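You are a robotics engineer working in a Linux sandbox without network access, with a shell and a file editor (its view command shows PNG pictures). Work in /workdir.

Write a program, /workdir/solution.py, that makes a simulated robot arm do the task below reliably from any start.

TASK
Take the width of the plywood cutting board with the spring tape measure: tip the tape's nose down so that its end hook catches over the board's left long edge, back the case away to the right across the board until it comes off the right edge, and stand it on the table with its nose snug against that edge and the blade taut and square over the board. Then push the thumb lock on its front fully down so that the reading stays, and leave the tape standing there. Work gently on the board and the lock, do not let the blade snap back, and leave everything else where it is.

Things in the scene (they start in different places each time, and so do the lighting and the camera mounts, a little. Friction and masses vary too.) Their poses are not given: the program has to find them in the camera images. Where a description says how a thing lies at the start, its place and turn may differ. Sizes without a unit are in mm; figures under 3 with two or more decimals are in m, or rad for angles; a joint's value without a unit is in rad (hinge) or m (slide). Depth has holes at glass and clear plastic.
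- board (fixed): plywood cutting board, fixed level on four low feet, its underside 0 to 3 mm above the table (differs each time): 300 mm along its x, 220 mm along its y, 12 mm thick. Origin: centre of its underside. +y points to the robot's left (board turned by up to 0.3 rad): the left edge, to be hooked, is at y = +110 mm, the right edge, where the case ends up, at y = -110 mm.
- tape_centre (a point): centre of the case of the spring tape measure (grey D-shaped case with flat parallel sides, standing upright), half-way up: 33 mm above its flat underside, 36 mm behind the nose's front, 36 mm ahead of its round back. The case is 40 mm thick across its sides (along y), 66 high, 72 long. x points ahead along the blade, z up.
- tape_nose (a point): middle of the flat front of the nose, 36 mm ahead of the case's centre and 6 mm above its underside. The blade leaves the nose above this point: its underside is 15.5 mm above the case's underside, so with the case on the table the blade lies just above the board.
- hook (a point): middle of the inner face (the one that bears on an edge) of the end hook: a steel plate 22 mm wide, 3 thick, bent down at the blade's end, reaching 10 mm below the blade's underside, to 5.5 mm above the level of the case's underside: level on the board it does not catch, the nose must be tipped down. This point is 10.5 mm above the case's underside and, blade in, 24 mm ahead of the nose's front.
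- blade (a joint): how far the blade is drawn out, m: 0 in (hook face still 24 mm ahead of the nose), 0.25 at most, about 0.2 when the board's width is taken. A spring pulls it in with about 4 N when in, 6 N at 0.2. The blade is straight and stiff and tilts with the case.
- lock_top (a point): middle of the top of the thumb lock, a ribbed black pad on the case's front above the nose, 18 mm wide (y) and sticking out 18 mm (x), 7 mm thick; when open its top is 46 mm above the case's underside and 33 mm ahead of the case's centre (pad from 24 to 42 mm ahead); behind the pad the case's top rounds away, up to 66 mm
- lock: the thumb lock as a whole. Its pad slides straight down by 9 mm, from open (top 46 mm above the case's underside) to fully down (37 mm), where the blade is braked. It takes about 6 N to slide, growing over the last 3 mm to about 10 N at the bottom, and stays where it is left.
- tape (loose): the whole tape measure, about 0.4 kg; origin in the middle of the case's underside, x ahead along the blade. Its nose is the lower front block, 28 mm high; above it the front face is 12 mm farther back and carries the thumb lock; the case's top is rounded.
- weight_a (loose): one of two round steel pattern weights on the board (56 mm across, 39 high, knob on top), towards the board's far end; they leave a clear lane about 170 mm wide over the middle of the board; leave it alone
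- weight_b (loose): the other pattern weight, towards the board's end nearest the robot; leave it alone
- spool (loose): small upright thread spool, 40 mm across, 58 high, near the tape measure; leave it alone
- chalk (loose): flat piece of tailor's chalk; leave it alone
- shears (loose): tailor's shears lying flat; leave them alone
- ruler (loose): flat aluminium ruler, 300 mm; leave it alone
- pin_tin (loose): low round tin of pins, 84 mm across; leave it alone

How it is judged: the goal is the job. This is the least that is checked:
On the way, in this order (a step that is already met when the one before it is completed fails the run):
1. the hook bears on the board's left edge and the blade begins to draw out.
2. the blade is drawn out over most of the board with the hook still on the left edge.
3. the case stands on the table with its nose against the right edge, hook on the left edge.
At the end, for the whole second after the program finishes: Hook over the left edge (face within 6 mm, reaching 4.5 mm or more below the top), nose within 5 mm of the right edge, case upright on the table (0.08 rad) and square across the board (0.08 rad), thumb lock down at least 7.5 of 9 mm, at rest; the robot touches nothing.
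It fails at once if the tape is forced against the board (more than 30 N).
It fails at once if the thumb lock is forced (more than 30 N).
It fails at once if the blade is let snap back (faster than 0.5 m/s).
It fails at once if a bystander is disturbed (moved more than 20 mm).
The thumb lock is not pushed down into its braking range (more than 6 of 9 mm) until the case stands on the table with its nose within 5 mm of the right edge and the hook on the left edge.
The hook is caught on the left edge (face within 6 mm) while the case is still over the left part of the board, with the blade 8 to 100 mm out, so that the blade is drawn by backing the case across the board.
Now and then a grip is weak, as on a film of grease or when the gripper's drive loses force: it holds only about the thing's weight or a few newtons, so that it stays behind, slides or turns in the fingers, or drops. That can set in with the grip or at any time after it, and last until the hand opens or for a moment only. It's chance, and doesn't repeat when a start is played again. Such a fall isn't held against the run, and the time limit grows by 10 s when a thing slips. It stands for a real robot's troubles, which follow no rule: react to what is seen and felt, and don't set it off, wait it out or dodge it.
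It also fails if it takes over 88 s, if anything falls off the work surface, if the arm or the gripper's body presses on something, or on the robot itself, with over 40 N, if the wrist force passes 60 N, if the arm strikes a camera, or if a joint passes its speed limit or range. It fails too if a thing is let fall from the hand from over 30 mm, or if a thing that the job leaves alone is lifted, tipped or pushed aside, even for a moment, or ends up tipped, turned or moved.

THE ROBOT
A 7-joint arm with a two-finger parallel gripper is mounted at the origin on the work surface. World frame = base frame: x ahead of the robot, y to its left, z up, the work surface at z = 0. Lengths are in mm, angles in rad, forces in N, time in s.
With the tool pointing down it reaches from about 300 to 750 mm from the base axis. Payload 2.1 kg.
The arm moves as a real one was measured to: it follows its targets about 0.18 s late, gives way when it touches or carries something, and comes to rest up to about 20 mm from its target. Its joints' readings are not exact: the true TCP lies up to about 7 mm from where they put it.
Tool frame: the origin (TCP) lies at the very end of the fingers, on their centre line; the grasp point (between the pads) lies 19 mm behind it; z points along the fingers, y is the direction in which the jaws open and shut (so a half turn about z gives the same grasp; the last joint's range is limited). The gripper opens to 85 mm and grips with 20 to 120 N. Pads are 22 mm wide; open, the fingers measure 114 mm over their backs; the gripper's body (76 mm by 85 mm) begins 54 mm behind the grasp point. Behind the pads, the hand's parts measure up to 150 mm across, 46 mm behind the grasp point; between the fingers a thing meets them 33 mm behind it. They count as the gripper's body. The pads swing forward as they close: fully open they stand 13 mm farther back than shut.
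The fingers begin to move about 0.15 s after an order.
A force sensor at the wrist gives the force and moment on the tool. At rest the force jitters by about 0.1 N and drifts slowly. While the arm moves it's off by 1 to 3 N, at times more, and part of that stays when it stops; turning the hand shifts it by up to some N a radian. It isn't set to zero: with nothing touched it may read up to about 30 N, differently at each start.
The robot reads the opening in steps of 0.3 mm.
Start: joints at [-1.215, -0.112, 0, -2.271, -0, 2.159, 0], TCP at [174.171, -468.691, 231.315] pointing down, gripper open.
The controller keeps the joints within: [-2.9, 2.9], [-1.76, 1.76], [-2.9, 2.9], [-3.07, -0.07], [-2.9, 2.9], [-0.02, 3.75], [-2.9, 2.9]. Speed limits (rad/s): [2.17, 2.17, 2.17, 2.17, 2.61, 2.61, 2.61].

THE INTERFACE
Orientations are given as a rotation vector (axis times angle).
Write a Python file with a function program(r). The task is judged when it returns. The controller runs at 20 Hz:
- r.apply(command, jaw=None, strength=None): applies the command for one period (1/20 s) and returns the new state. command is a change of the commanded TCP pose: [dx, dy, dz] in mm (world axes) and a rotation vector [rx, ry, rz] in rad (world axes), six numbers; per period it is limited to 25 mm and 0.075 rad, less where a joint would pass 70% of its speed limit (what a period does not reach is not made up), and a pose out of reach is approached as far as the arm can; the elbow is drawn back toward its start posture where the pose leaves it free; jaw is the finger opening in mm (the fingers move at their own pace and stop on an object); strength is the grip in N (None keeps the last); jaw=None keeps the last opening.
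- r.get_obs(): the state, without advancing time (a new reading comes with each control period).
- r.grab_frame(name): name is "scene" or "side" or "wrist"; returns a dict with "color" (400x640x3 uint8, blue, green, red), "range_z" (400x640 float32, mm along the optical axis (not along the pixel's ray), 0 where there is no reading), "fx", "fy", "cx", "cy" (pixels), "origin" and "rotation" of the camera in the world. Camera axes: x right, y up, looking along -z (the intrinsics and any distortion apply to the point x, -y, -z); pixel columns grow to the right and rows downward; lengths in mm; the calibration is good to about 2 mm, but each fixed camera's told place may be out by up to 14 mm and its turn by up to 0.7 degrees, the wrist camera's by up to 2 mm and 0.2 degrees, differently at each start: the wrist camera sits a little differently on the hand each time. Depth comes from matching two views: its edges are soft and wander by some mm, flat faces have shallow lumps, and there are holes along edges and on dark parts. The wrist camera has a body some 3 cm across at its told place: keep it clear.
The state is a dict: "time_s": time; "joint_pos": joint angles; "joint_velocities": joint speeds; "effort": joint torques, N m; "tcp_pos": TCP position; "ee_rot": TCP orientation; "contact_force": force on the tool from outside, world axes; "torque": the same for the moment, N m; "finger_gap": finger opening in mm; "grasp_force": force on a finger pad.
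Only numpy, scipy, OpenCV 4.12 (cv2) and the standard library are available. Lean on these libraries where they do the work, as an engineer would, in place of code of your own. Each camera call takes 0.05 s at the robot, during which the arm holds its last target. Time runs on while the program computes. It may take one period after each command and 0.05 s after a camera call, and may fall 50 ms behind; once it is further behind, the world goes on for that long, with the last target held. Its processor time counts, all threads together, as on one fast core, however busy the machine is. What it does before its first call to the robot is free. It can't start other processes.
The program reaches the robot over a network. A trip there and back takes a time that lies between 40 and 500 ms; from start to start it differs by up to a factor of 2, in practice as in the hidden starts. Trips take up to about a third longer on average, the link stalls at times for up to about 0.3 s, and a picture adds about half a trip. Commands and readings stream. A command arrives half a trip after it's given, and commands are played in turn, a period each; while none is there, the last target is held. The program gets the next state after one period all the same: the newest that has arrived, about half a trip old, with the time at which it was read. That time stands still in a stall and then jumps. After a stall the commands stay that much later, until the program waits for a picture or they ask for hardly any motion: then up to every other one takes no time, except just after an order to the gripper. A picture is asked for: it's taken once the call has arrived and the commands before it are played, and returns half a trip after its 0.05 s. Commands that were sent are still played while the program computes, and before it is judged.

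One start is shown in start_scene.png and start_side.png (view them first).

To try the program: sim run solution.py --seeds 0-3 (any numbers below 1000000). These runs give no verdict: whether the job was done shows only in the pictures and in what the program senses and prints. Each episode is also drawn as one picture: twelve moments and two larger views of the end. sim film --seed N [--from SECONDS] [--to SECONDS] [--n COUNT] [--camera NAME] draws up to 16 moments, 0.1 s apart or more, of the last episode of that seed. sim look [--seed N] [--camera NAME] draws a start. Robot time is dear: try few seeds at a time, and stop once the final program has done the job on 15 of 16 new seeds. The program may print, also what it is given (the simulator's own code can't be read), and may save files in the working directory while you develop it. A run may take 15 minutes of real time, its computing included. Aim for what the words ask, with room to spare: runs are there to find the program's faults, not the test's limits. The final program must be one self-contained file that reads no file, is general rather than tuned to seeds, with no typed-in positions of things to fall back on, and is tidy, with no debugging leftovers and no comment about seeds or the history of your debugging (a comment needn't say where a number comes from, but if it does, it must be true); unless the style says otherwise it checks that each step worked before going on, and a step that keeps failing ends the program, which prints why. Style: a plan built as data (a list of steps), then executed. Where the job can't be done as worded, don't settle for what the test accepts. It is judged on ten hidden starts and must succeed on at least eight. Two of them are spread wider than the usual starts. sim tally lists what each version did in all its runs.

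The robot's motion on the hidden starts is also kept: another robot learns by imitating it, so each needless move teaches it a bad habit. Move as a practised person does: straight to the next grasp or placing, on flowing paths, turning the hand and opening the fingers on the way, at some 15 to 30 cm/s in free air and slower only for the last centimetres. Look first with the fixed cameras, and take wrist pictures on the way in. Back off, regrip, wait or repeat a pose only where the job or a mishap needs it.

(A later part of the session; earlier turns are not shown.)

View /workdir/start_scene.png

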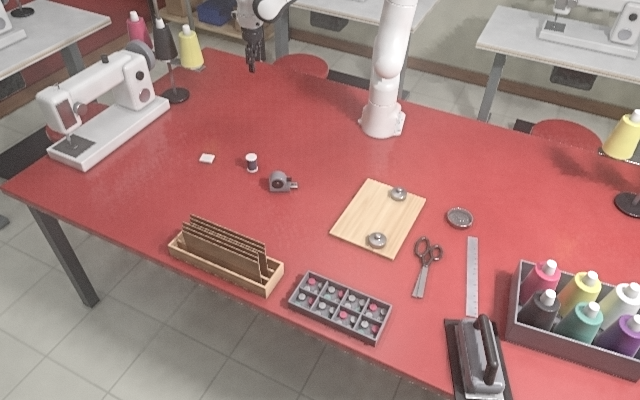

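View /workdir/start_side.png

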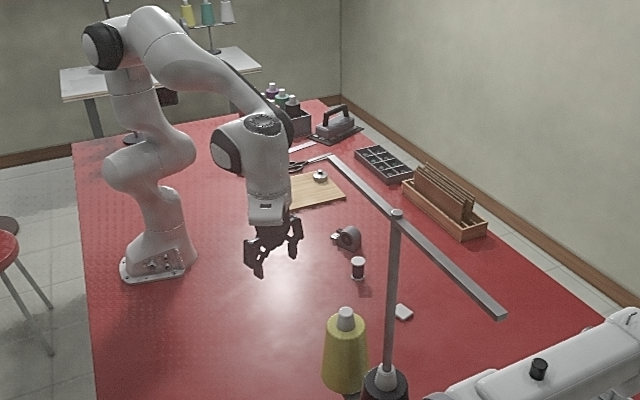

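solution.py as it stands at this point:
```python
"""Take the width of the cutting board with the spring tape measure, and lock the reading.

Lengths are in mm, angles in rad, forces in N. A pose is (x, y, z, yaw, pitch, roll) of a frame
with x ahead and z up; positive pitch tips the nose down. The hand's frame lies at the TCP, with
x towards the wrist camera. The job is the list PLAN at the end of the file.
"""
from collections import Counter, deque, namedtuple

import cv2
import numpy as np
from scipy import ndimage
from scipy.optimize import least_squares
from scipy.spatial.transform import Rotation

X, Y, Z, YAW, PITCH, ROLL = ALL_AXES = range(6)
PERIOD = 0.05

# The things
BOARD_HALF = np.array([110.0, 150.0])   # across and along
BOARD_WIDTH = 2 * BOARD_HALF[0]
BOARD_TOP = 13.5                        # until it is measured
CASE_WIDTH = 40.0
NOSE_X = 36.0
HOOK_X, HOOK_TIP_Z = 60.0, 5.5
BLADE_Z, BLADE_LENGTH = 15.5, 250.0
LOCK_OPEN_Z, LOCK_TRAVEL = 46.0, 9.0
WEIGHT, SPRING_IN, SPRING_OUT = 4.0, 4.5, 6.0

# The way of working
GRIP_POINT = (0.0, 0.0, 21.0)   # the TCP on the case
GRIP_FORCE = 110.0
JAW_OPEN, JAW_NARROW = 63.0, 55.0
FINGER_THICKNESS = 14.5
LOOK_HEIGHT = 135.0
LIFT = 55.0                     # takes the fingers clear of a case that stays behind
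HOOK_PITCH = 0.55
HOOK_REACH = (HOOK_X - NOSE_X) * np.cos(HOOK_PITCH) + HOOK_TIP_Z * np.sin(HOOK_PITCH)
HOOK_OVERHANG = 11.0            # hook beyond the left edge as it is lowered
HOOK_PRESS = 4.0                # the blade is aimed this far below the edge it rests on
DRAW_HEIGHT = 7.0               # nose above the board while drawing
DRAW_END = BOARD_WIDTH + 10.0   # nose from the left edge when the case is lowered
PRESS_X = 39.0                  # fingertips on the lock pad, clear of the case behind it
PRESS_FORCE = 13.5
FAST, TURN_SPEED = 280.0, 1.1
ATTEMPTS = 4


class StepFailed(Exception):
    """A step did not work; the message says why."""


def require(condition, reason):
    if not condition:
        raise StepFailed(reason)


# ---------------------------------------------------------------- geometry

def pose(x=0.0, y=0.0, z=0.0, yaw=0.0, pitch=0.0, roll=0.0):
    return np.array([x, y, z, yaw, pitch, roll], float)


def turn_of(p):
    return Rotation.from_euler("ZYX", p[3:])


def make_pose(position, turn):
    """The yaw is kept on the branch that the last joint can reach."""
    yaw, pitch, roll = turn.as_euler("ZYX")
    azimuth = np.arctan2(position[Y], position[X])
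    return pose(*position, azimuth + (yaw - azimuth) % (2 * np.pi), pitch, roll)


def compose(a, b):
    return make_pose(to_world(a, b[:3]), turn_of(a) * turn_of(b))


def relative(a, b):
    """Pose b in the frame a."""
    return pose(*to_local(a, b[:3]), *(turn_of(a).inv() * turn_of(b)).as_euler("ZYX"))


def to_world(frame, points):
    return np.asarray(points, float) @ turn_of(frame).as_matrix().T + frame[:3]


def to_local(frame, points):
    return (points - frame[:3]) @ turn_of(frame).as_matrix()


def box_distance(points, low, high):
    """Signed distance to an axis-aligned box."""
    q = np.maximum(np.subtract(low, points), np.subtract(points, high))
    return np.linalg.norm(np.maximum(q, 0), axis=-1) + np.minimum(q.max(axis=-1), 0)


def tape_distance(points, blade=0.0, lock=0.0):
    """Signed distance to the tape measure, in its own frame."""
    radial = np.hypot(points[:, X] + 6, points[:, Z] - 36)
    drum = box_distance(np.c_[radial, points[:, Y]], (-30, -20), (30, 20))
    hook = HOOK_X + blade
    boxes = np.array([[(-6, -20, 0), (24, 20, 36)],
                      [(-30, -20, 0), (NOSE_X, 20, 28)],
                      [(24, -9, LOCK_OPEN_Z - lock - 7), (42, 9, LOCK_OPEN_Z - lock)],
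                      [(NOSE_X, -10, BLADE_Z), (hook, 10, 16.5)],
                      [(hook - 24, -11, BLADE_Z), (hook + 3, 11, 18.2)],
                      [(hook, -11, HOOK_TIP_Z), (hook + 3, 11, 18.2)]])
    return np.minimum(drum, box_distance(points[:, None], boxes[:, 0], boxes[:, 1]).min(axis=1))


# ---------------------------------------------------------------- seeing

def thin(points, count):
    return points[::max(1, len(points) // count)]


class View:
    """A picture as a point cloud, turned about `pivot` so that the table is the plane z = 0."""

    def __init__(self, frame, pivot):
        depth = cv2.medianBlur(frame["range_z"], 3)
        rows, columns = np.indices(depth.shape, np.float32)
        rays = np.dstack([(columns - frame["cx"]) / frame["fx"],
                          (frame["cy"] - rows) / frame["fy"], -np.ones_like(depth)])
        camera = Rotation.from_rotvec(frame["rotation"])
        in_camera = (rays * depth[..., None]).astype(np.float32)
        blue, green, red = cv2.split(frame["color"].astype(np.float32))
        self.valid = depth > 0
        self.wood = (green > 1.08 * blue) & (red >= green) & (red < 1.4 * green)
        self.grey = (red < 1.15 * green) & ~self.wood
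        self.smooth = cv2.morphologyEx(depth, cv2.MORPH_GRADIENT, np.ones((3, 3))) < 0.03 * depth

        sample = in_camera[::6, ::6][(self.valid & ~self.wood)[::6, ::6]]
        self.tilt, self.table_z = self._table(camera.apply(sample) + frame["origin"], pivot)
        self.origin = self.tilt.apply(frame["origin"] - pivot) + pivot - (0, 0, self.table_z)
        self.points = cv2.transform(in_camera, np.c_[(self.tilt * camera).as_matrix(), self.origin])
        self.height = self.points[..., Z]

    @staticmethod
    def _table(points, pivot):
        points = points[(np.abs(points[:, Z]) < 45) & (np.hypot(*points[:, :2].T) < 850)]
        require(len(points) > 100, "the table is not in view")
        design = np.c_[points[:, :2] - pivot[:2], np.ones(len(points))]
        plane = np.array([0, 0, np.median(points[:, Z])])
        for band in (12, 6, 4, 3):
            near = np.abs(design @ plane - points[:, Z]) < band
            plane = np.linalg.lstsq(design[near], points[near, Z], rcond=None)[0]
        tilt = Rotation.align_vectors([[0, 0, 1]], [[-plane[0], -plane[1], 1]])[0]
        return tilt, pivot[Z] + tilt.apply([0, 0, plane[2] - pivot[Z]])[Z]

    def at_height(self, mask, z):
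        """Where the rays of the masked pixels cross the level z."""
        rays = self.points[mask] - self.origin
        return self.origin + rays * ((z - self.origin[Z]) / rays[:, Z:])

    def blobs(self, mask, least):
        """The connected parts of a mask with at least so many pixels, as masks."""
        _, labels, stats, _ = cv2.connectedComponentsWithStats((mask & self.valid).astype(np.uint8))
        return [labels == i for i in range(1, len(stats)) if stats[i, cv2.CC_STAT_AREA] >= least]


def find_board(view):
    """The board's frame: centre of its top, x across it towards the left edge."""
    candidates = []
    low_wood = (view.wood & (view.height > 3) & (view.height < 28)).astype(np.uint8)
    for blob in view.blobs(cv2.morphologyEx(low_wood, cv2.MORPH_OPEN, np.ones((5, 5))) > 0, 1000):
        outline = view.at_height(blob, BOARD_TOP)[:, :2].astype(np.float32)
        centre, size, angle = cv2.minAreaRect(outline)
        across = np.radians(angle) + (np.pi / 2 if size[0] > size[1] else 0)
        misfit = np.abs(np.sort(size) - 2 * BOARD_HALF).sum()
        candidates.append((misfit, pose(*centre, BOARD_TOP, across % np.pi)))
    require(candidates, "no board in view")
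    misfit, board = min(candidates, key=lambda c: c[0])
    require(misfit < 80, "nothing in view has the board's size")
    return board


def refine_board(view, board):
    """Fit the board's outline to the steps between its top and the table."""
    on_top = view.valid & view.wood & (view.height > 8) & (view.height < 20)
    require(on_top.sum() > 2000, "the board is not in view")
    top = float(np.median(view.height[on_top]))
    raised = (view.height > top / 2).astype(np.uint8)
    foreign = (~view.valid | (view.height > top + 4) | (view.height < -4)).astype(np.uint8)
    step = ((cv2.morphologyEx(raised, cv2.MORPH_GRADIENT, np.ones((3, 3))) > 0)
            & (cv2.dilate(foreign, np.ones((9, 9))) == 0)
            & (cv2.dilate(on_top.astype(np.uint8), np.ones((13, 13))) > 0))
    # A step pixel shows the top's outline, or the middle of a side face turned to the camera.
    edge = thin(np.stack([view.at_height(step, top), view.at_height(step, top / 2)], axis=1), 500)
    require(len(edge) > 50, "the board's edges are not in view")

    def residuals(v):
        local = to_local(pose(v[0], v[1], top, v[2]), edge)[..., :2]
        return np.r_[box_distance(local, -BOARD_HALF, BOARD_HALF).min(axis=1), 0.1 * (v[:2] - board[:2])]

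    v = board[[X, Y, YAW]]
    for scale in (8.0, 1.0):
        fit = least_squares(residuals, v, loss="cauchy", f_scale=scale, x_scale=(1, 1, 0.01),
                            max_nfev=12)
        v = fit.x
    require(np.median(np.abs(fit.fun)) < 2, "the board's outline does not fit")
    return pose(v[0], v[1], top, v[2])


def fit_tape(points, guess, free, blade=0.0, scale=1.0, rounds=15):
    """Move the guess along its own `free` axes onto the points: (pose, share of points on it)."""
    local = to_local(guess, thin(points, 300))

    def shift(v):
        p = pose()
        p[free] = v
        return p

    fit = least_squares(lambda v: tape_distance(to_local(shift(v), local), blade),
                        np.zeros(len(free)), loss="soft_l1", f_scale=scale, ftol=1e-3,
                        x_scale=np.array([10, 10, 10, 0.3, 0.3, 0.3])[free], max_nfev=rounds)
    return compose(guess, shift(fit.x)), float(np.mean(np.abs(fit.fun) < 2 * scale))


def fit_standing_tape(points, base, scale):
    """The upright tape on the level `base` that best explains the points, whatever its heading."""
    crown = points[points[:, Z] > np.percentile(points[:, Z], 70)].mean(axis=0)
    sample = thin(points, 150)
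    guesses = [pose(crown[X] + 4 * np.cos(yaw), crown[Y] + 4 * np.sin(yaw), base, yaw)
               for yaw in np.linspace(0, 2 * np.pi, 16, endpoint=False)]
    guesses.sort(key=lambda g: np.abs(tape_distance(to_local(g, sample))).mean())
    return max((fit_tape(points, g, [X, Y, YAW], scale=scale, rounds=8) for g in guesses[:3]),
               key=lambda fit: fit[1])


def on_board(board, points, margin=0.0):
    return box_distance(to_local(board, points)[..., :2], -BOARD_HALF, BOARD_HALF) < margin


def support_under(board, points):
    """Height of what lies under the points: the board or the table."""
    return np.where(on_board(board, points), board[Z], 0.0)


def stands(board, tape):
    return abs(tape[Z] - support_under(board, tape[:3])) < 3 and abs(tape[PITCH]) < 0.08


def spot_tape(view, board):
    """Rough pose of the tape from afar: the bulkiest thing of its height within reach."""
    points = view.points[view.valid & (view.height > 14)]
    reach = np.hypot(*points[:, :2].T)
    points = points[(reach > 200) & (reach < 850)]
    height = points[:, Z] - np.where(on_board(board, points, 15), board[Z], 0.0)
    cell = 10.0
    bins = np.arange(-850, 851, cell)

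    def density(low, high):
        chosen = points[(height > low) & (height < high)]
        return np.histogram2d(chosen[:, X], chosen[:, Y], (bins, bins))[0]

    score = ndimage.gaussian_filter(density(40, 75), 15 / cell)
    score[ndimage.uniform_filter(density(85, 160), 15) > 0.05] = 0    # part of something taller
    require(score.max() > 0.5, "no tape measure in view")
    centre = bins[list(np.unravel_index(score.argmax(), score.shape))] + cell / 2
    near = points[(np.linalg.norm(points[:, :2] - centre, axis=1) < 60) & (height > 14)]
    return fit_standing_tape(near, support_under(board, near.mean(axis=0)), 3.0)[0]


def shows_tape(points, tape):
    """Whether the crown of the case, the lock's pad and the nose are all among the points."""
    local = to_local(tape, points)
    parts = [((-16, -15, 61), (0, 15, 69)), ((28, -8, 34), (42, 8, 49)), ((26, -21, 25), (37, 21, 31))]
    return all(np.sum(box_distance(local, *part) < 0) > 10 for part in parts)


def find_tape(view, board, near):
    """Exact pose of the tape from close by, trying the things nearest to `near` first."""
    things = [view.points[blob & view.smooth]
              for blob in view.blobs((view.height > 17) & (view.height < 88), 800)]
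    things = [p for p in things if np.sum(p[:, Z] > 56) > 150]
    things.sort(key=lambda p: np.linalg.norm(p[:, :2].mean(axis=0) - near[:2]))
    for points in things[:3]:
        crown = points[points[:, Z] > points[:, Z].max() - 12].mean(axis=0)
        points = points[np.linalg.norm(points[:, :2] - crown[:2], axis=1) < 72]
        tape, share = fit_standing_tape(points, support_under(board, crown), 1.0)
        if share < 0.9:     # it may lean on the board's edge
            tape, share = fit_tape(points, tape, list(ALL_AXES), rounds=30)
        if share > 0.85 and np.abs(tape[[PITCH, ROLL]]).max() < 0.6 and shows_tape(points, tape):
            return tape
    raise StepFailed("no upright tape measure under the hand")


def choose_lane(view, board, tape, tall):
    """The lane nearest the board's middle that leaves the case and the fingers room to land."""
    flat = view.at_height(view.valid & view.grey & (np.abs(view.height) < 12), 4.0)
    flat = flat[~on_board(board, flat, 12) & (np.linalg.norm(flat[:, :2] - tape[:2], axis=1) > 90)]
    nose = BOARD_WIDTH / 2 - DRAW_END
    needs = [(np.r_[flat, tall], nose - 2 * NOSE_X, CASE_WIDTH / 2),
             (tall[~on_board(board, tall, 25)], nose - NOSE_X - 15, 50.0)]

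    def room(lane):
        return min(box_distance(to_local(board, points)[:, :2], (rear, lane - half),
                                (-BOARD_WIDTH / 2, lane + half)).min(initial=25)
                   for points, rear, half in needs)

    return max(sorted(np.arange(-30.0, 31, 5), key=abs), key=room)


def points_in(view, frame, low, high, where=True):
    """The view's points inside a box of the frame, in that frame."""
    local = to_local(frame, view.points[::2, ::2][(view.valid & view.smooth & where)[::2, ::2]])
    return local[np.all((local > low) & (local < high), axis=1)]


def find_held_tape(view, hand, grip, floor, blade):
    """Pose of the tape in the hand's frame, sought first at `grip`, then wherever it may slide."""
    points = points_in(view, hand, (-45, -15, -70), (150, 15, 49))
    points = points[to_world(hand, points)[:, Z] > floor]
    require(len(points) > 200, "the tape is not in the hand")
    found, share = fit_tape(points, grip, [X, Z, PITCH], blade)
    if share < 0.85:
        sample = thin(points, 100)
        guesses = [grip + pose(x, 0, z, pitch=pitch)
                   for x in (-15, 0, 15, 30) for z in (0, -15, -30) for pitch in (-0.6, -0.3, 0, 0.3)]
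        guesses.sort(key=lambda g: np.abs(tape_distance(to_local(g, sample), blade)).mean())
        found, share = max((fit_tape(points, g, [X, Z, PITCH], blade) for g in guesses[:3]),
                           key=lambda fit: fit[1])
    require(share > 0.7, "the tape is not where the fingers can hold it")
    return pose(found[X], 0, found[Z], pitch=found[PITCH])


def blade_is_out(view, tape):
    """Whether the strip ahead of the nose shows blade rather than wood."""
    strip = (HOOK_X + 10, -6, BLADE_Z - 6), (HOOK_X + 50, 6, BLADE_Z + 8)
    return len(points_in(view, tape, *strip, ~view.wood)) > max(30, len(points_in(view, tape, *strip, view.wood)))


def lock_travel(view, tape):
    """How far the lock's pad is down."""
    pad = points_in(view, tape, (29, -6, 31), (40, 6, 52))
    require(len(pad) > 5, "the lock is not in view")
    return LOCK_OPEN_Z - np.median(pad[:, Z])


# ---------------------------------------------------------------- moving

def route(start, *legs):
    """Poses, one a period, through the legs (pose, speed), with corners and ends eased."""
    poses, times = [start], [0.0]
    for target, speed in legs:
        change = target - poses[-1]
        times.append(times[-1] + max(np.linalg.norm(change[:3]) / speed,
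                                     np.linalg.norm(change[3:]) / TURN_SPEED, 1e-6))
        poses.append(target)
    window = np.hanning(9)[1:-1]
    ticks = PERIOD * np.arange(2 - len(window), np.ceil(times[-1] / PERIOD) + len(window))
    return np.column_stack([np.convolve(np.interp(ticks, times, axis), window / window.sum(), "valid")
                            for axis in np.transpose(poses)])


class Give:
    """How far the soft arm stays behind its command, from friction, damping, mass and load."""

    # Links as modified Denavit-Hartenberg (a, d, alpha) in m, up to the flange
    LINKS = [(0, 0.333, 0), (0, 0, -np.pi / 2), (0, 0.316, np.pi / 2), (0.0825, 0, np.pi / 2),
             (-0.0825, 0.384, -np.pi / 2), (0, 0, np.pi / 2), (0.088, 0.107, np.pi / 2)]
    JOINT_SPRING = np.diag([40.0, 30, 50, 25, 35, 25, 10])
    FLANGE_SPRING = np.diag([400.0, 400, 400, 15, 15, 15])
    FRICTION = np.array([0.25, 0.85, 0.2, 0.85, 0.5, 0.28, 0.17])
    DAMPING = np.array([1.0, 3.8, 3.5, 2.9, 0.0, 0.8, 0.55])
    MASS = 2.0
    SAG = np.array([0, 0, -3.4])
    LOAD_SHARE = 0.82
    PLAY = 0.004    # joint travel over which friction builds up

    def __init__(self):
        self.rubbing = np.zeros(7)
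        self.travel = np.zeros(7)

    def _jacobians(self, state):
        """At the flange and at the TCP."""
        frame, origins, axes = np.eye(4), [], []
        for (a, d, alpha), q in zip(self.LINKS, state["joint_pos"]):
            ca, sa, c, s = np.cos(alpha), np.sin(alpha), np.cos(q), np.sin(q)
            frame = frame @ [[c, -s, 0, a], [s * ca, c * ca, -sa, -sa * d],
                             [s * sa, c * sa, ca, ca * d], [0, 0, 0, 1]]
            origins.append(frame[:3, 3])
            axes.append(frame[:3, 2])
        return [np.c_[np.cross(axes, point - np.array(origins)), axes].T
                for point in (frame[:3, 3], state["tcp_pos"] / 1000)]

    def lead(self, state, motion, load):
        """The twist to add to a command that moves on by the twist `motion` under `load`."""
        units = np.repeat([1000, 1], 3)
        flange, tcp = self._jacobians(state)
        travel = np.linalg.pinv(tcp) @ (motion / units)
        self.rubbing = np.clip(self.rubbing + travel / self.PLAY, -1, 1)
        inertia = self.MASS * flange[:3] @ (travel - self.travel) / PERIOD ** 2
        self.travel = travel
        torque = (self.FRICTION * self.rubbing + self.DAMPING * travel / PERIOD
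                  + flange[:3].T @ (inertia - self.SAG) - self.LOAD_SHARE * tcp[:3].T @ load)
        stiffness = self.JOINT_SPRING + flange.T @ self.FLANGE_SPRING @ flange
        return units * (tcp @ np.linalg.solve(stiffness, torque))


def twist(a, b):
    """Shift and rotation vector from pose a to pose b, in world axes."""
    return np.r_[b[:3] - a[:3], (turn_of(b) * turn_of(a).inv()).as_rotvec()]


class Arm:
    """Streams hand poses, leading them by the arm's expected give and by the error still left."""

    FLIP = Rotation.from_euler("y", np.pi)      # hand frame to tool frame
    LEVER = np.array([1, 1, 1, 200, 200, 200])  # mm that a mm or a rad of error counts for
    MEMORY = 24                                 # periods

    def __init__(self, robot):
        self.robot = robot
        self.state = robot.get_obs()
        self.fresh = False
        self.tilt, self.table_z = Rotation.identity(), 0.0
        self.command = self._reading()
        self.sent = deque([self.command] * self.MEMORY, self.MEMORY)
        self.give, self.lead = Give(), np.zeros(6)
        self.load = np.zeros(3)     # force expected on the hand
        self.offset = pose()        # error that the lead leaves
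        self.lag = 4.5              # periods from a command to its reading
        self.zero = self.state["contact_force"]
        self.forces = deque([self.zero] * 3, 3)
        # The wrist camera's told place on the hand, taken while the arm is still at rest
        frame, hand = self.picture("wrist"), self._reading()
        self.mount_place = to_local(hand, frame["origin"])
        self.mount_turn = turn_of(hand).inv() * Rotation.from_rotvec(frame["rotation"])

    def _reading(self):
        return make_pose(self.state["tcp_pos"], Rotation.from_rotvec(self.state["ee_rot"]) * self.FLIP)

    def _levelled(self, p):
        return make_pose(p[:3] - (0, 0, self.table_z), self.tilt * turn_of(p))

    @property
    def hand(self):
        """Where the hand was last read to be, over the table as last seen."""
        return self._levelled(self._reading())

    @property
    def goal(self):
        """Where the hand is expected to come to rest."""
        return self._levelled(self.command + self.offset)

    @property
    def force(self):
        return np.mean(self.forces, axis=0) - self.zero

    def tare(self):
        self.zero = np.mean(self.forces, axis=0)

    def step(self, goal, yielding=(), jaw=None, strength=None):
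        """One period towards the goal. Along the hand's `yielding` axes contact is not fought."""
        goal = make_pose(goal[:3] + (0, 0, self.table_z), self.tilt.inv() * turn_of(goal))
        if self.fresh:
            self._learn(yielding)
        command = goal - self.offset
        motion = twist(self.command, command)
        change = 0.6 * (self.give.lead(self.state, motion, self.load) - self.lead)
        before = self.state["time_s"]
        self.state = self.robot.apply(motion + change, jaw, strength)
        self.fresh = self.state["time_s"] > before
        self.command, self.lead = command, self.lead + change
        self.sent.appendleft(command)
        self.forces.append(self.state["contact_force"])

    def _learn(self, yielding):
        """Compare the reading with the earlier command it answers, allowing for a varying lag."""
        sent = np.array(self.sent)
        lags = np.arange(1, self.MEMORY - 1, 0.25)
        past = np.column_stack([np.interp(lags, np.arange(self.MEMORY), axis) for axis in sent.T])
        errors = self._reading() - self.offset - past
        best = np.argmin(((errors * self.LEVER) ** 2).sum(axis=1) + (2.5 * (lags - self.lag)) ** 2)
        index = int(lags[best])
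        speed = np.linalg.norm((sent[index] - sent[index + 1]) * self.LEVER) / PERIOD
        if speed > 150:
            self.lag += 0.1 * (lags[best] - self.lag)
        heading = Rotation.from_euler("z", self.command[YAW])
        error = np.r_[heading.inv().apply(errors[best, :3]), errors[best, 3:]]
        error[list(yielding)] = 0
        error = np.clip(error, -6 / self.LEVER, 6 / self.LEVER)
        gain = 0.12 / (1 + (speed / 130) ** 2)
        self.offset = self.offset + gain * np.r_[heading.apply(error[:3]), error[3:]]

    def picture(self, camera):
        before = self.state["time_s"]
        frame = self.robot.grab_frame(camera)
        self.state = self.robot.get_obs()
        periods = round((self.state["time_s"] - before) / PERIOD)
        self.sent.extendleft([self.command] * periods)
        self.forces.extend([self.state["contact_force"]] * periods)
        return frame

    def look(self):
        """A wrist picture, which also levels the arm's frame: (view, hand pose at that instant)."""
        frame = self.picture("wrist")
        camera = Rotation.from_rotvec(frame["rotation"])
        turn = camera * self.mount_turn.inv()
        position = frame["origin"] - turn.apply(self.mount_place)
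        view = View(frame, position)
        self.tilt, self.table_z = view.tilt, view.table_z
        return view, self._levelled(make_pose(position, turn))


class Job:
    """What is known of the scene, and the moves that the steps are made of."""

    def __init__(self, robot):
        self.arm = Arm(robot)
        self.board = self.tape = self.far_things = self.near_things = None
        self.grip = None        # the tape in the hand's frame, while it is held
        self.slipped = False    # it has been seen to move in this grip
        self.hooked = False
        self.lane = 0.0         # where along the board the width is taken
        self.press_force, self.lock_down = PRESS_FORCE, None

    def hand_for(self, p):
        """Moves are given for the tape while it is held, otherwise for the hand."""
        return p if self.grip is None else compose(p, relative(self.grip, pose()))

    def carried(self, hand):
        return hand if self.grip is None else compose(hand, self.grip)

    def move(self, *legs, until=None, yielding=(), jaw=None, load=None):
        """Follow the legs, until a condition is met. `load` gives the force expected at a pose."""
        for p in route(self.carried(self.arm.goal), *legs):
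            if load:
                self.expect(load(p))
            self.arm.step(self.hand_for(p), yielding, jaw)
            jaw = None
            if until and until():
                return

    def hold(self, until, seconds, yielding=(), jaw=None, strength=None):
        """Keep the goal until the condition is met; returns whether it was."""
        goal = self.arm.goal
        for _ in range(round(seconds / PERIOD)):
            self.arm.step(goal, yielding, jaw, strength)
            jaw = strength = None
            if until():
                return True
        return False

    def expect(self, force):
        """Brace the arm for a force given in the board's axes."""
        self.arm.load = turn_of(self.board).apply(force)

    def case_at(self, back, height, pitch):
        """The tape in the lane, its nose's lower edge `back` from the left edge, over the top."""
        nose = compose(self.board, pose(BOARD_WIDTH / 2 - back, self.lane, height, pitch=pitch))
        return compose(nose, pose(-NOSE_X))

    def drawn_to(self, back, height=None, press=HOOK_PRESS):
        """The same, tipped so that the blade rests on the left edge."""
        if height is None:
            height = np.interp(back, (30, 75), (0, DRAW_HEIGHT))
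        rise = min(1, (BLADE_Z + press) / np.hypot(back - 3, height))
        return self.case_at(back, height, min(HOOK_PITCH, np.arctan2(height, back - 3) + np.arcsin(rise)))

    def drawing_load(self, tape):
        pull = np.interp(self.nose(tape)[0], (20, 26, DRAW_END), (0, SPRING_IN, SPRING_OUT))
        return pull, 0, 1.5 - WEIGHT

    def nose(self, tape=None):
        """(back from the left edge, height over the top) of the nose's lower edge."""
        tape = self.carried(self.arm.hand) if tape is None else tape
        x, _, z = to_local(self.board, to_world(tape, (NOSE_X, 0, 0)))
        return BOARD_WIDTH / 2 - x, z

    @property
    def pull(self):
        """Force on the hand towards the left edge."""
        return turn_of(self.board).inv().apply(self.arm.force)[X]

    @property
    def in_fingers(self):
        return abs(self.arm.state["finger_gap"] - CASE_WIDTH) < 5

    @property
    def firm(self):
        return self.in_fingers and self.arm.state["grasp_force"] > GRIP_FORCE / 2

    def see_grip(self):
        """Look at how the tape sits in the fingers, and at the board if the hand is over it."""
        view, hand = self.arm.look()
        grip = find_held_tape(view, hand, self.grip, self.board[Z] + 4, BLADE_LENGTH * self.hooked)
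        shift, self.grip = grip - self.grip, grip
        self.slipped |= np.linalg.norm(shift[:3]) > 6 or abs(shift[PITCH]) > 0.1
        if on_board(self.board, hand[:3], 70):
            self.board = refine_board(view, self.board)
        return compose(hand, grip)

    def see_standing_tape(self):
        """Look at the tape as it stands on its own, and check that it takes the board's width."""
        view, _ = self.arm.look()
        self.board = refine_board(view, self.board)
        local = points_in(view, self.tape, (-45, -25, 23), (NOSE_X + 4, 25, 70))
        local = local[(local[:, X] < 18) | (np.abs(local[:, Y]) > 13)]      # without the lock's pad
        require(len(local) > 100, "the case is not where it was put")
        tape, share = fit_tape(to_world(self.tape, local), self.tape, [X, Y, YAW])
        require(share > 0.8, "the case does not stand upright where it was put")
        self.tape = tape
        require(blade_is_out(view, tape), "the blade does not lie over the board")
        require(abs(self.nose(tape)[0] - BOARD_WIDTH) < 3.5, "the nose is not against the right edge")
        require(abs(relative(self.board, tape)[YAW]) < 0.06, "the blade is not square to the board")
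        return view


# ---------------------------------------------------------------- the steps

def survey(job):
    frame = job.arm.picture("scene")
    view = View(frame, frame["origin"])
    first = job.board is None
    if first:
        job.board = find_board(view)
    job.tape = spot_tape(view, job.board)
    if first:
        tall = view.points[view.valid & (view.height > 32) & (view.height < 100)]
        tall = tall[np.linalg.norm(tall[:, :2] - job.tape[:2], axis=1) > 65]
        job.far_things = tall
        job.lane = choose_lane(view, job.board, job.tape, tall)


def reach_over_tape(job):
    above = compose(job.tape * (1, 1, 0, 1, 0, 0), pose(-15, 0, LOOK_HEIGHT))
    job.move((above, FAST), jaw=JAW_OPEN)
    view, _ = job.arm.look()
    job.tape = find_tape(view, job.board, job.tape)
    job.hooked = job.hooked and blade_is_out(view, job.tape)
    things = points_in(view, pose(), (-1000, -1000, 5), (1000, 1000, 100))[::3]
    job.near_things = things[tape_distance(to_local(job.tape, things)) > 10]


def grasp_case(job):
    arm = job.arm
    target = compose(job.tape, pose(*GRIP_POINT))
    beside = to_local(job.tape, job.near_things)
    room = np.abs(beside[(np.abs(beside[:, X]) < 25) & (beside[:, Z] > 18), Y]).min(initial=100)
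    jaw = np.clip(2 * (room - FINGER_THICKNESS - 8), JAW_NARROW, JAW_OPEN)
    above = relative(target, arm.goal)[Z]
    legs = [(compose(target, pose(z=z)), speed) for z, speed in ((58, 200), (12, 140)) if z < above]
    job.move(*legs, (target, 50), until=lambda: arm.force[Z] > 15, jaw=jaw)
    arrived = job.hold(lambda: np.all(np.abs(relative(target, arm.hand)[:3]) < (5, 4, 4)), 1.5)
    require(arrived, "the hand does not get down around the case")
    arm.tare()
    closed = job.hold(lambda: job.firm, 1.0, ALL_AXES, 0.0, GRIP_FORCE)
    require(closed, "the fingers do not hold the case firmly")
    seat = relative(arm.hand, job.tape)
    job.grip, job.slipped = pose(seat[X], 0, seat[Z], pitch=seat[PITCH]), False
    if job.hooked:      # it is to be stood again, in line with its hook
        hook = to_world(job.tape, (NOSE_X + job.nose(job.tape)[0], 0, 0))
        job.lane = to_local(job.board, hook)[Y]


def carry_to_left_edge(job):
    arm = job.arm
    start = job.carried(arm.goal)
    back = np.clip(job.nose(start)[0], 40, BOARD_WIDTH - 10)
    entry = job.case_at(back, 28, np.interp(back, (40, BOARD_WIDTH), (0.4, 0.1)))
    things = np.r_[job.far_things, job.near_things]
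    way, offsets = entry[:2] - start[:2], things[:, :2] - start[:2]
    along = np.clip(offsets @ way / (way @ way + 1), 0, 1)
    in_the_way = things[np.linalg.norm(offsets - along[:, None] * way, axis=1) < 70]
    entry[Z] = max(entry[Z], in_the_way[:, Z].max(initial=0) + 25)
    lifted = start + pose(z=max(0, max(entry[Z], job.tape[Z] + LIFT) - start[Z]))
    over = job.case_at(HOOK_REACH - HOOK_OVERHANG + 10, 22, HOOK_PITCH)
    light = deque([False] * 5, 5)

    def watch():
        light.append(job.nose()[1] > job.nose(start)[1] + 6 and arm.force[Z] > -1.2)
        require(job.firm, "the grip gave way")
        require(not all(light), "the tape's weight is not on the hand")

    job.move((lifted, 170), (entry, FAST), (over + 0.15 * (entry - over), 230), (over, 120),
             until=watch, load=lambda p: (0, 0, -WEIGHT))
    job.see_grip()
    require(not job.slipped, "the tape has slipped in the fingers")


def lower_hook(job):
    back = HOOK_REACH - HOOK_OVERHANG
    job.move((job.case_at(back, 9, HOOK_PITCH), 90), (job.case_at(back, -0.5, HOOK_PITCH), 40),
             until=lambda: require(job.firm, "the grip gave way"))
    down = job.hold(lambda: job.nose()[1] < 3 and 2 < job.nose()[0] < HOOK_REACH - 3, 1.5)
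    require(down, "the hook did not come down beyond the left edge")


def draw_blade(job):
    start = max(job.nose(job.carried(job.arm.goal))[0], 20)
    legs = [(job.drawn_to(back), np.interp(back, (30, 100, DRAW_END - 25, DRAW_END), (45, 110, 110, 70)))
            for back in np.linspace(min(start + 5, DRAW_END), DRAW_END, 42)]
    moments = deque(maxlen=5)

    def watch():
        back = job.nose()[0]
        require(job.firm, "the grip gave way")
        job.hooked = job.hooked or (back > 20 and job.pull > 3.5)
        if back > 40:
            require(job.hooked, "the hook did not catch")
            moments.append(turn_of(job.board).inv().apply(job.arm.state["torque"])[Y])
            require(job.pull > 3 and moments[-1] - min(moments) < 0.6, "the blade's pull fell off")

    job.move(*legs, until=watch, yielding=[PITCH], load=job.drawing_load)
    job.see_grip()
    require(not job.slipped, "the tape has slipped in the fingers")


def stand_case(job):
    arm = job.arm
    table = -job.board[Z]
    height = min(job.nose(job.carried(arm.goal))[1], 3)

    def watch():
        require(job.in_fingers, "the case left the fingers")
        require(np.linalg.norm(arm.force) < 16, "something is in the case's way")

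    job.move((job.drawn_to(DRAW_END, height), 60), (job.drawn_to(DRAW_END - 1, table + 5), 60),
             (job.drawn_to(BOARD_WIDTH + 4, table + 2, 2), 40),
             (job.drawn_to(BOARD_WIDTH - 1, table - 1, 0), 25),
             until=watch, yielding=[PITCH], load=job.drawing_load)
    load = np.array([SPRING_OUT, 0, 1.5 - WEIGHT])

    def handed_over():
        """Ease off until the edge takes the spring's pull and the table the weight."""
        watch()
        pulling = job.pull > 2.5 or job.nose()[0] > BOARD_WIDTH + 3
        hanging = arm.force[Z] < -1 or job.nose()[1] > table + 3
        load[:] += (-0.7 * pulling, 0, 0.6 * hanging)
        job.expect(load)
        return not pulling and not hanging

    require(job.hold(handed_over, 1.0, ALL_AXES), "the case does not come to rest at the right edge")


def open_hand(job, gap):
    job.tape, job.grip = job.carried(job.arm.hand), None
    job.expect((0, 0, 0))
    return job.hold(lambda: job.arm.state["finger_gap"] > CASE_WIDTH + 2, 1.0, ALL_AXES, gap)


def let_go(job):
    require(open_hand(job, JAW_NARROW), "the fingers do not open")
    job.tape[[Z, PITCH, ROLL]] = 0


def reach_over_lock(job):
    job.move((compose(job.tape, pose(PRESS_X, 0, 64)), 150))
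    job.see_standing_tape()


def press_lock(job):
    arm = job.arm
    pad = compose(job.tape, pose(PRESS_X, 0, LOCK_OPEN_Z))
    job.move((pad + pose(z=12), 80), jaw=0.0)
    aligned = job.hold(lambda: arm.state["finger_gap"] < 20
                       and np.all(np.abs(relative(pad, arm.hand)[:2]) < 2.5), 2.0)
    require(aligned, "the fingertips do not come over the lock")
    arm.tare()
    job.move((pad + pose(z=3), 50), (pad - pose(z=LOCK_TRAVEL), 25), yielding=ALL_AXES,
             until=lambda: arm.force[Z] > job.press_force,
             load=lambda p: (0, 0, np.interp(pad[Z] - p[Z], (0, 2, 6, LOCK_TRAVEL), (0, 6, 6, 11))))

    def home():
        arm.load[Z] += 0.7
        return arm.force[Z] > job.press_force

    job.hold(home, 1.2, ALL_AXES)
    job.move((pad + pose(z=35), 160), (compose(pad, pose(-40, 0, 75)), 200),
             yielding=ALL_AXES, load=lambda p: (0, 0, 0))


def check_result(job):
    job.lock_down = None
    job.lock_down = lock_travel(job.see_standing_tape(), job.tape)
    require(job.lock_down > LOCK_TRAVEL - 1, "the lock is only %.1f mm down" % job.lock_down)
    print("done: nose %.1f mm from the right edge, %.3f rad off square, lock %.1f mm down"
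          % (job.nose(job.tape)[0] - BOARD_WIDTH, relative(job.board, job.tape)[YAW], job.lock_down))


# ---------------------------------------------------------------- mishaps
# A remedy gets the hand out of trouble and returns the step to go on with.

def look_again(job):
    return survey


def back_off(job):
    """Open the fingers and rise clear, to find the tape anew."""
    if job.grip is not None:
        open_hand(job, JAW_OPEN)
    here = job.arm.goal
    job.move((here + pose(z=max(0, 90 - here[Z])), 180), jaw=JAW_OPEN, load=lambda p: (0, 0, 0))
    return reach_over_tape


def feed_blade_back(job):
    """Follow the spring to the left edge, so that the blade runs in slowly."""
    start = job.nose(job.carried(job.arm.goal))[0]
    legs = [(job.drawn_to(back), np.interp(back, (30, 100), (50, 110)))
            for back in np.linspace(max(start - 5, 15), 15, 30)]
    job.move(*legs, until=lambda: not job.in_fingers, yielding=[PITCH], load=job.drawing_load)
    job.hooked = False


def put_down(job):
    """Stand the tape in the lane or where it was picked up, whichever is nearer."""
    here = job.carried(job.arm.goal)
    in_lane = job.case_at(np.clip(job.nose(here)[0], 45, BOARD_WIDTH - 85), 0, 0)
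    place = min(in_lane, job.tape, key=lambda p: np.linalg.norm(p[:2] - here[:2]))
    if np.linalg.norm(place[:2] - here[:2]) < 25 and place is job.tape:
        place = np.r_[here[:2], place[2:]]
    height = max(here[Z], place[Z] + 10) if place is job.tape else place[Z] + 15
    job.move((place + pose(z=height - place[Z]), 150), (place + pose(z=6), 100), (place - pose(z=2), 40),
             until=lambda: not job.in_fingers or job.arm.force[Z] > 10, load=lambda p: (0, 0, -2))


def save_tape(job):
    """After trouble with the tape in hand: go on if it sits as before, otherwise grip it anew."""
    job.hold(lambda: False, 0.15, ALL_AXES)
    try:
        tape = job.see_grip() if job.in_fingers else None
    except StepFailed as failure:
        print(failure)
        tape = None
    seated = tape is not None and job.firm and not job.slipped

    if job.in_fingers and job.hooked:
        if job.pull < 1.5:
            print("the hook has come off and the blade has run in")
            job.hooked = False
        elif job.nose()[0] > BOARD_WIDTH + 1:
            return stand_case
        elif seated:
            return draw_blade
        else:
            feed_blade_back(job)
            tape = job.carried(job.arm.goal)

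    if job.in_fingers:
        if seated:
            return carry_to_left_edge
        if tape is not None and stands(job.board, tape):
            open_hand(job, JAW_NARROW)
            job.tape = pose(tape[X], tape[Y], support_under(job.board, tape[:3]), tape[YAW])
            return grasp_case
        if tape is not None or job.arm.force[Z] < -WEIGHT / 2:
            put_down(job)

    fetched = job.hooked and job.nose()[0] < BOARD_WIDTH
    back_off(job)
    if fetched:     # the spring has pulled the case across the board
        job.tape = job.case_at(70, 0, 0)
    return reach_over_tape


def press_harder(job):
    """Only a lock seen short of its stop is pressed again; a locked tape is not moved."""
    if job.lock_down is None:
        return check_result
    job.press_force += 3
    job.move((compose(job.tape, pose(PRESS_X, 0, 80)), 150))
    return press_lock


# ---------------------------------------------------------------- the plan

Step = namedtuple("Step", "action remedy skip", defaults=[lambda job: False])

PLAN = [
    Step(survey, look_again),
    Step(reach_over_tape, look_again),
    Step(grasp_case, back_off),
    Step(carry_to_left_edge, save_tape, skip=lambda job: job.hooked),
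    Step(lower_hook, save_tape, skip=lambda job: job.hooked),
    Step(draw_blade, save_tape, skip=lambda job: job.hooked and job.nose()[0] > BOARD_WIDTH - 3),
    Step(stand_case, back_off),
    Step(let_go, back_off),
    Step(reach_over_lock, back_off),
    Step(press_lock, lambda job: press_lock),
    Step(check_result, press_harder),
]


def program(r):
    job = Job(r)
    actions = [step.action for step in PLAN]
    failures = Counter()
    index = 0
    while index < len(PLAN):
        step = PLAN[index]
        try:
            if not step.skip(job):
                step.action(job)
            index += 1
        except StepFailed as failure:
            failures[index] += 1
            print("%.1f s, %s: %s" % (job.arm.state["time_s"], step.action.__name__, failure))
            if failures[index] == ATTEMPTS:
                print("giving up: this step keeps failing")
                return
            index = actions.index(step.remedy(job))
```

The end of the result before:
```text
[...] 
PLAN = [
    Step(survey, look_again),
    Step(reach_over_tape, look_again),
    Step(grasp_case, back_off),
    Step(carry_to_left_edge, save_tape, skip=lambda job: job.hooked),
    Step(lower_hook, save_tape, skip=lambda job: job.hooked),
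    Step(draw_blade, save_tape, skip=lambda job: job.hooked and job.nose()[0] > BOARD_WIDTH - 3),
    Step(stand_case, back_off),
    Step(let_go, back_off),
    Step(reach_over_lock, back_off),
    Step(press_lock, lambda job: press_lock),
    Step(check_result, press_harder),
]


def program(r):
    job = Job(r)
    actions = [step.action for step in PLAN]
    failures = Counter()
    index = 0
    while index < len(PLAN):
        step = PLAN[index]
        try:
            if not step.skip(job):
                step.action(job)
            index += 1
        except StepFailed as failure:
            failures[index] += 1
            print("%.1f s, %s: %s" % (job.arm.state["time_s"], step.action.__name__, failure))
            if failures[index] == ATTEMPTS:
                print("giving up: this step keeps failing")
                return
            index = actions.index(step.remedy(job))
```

```bash
cd /workdir; python3 - <<'E'
s=open('solution.py').read()
s=s.replace('''def tape_distance(points, blade=0.0, lock=0.0):
    """Signed distance to the tape measure, in its own frame."""''','''def tape_distance(points, blade=0.0):
    """Signed distance to the tape in its own frame: drum, front, nose, lock pad, blade, hook."""''').replace("LOCK_OPEN_Z - lock - 7","LOCK_OPEN_Z - 7").replace("LOCK_OPEN_Z - lock)","LOCK_OPEN_Z)")
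a=s.index("    place = min(in_lane"); b=s.index("             until=lambda: not job.in_fingers or")
s=s[:a]+'''    if np.linalg.norm(in_lane[:2] - here[:2]) < np.linalg.norm(job.tape[:2] - here[:2]):
        place, height = in_lane, 15.0
    else:
        place, height = job.tape, max(here[Z] - job.tape[Z], 10.0)
    job.move((place + pose(z=height), 150), (place + pose(z=6), 100), (place - pose(z=2), 40),
'''+s[b:]
docs={'survey':"Find the board, the tape and what stands about, from the fixed camera.",
'reach_over_tape':"Come in over the tape, turned its way, and find it exactly with the wrist camera.",
'grasp_case':"Grip the case by its flat sides, opening no wider than its neighbours allow.",
'carry_to_left_edge':"Carry the tape low, into the lane and along it, tipping its nose down on the way.",
'lower_hook':"Bring the nose down to the board, with the hook hanging beyond the left edge.",
'draw_blade':"Back across the board, levelling the case so that the blade keeps resting on the edge.",
'stand_case':"Lower the case beside the board and bring its nose up to the right edge.",
'press_lock':"Push the pad down with shut fingertips, by force, then rise to where it can be seen.",
}
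for k,v in docs.items(): s=s.replace("def %s(job):\n"%k,'def %s(job):\n    """%s"""\n'%(k,v))
s=s.replace("    JOINT_SPRING =","    # A spring model of the arm (N, m, s), with friction, damping, mass and sag after recorded moves\n    JOINT_SPRING =")
s=s.replace("        self.board = self.tape = self.far_things = self.near_things = None\n","        self.board = self.tape = None\n        self.far_things = self.near_things = None   # obstacle points: fixed camera, wrist camera\n")
open('solution.py','w').write(s)
E
sed -n 326,555p solution.py | grep -n -c ''; cat solution.py inj.py tail.py > dev.py
t(){ echo "$2" > inj.json; echo "== $2"; sim run dev.py --seeds $1 | grep -v -e drawn -e '1 run' -e printed; }
t 10 '{"step":"carry_to_left_edge","at":1,"jaw":41,"dur":17,"grease":1}'
t 119 '{"step":"carry_to_left_edge","at":1,"jaw":41,"dur":999}'
t 15 '{"step":"carry_to_left_edge","at":28,"jaw":43,"dur":6}'
t 14 '{"step":"stand_case","at":14,"jaw":40.5,"dur":999}'
t 124 '{"step":"draw_blade","at":8,"jaw":40.1,"dur":999}'
t 109 '{"step":"carry_to_left_edge","at":42,"jaw":43,"dur":6}'
python3 - <<'E'
import pickle,glob,numpy as np
Q=np.array([l['o']['joint_pos'] for f in glob.glob('/workdir/d/r_*') for l in pickle.load(open(f,'rb'))[0]]); print(Q.min(0).round(2),Q.max(0).round(2))
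E
```

```text
230
== {"step":"carry_to_left_edge","at":1,"jaw":41,"dur":17,"grease":1}
seed 10: ran (22.46 s, 0.2 s of it while the program computed)
  peaks (forces smoothed over 0.04 s; joint_speed as a share of its limit): {'wrist_N': 15.7, 'joint_speed': 0.46}
    inject at 3.52 [525.4 -13.5]
    4.1 s, carry_to_left_edge: the tape's weight is not on the hand
    the tape is not where the fingers can hold it
    done: nose 0.4 mm from the right edge, -0.013 rad off square, lock 8.8 mm down
    key 1540_514
== {"step":"carry_to_left_edge","at":1,"jaw":41,"dur":999}
seed 119: ran (29.83 s, 0.35 s of it while the program computed)
  peaks (forces smoothed over 0.04 s; joint_speed as a share of its limit): {'wrist_N': 16.15, 'joint_speed': 0.66}
    5.2 s, reach_over_tape: no upright tape measure under the hand
    inject at 11.94 [562.5 -13.5]
    12.2 s, carry_to_left_edge: the grip gave way
    done: nose -0.0 mm from the right edge, -0.004 rad off square, lock 8.6 mm down
    key 1552_497
== {"step":"carry_to_left_edge","at":28,"jaw":43,"dur":6}
seed 15: ran (24.5 s, 0.54 s of it while the program computed)
  peaks (forces smoothed over 0.04 s; joint_speed as a share of its limit): {'wrist_N': 6.18, 'joint_speed': 0.72}
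    inject at 5.53 [308.7  36.8]
    5.9 s, carry_to_left_edge: the grip gave way
    the tape is not where the fingers can hold it
    8.3 s, reach_over_tape: no upright tape measure under the hand
    14.0 s, reach_over_tape: no upright tape measure under the hand
    20.0 s, reach_over_tape: no upright tape measure under the hand
    23.0 s, reach_over_tape: no upright tape measure under the hand
    giving up: this step keeps failing
    key 1536_478
== {"step":"stand_case","at":14,"jaw":40.5,"dur":999}
seed 14: ran (24.27 s, 0.23 s of it while the program computed)
  peaks (forces smoothed over 0.04 s; joint_speed as a share of its limit): {'wrist_N': 17.75, 'joint_speed': 0.47}
    inject at 11.03 [227.2   1.7]
    12.5 s, stand_case: the case does not come to rest at the right edge
    done: nose 0.2 mm from the right edge, -0.009 rad off square, lock 9.0 mm down
    key 1554_498
== {"step":"draw_blade","at":8,"jaw":40.1,"dur":999}
seed 124: ran (23.78 s, 0.17 s of it while the program computed)
  peaks (forces smoothed over 0.04 s; joint_speed as a share of its limit): {'wrist_N': 16.34, 'joint_speed': 0.47}
    inject at 8.32 [15.5  0.6]
    8.6 s, draw_blade: the grip gave way
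    done: nose 0.4 mm from the right edge, -0.007 rad off square, lock 9.2 mm down
    key 1560_508
== {"step":"carry_to_left_edge","at":42,"jaw":43,"dur":6}
seed 109: ran (24.84 s, 0.22 s of it while the program computed)
  peaks (forces smoothed over 0.04 s; joint_speed as a share of its limit): {'wrist_N': 16.61, 'joint_speed': 0.47}
    inject at 6.12 [220.8  28.5]
    6.5 s, carry_to_left_edge: the grip gave way
    the tape is not where the fingers can hold it
    done: nose 0.4 mm from the right edge, -0.003 rad off square, lock 9.0 mm down
    key 1555_527
[-1.22 -0.74 -0.35 -2.86 -0.84  1.72 -2.49] [ 0.85  1.13  0.67 -0.61  0.37  2.77  2.65]
```

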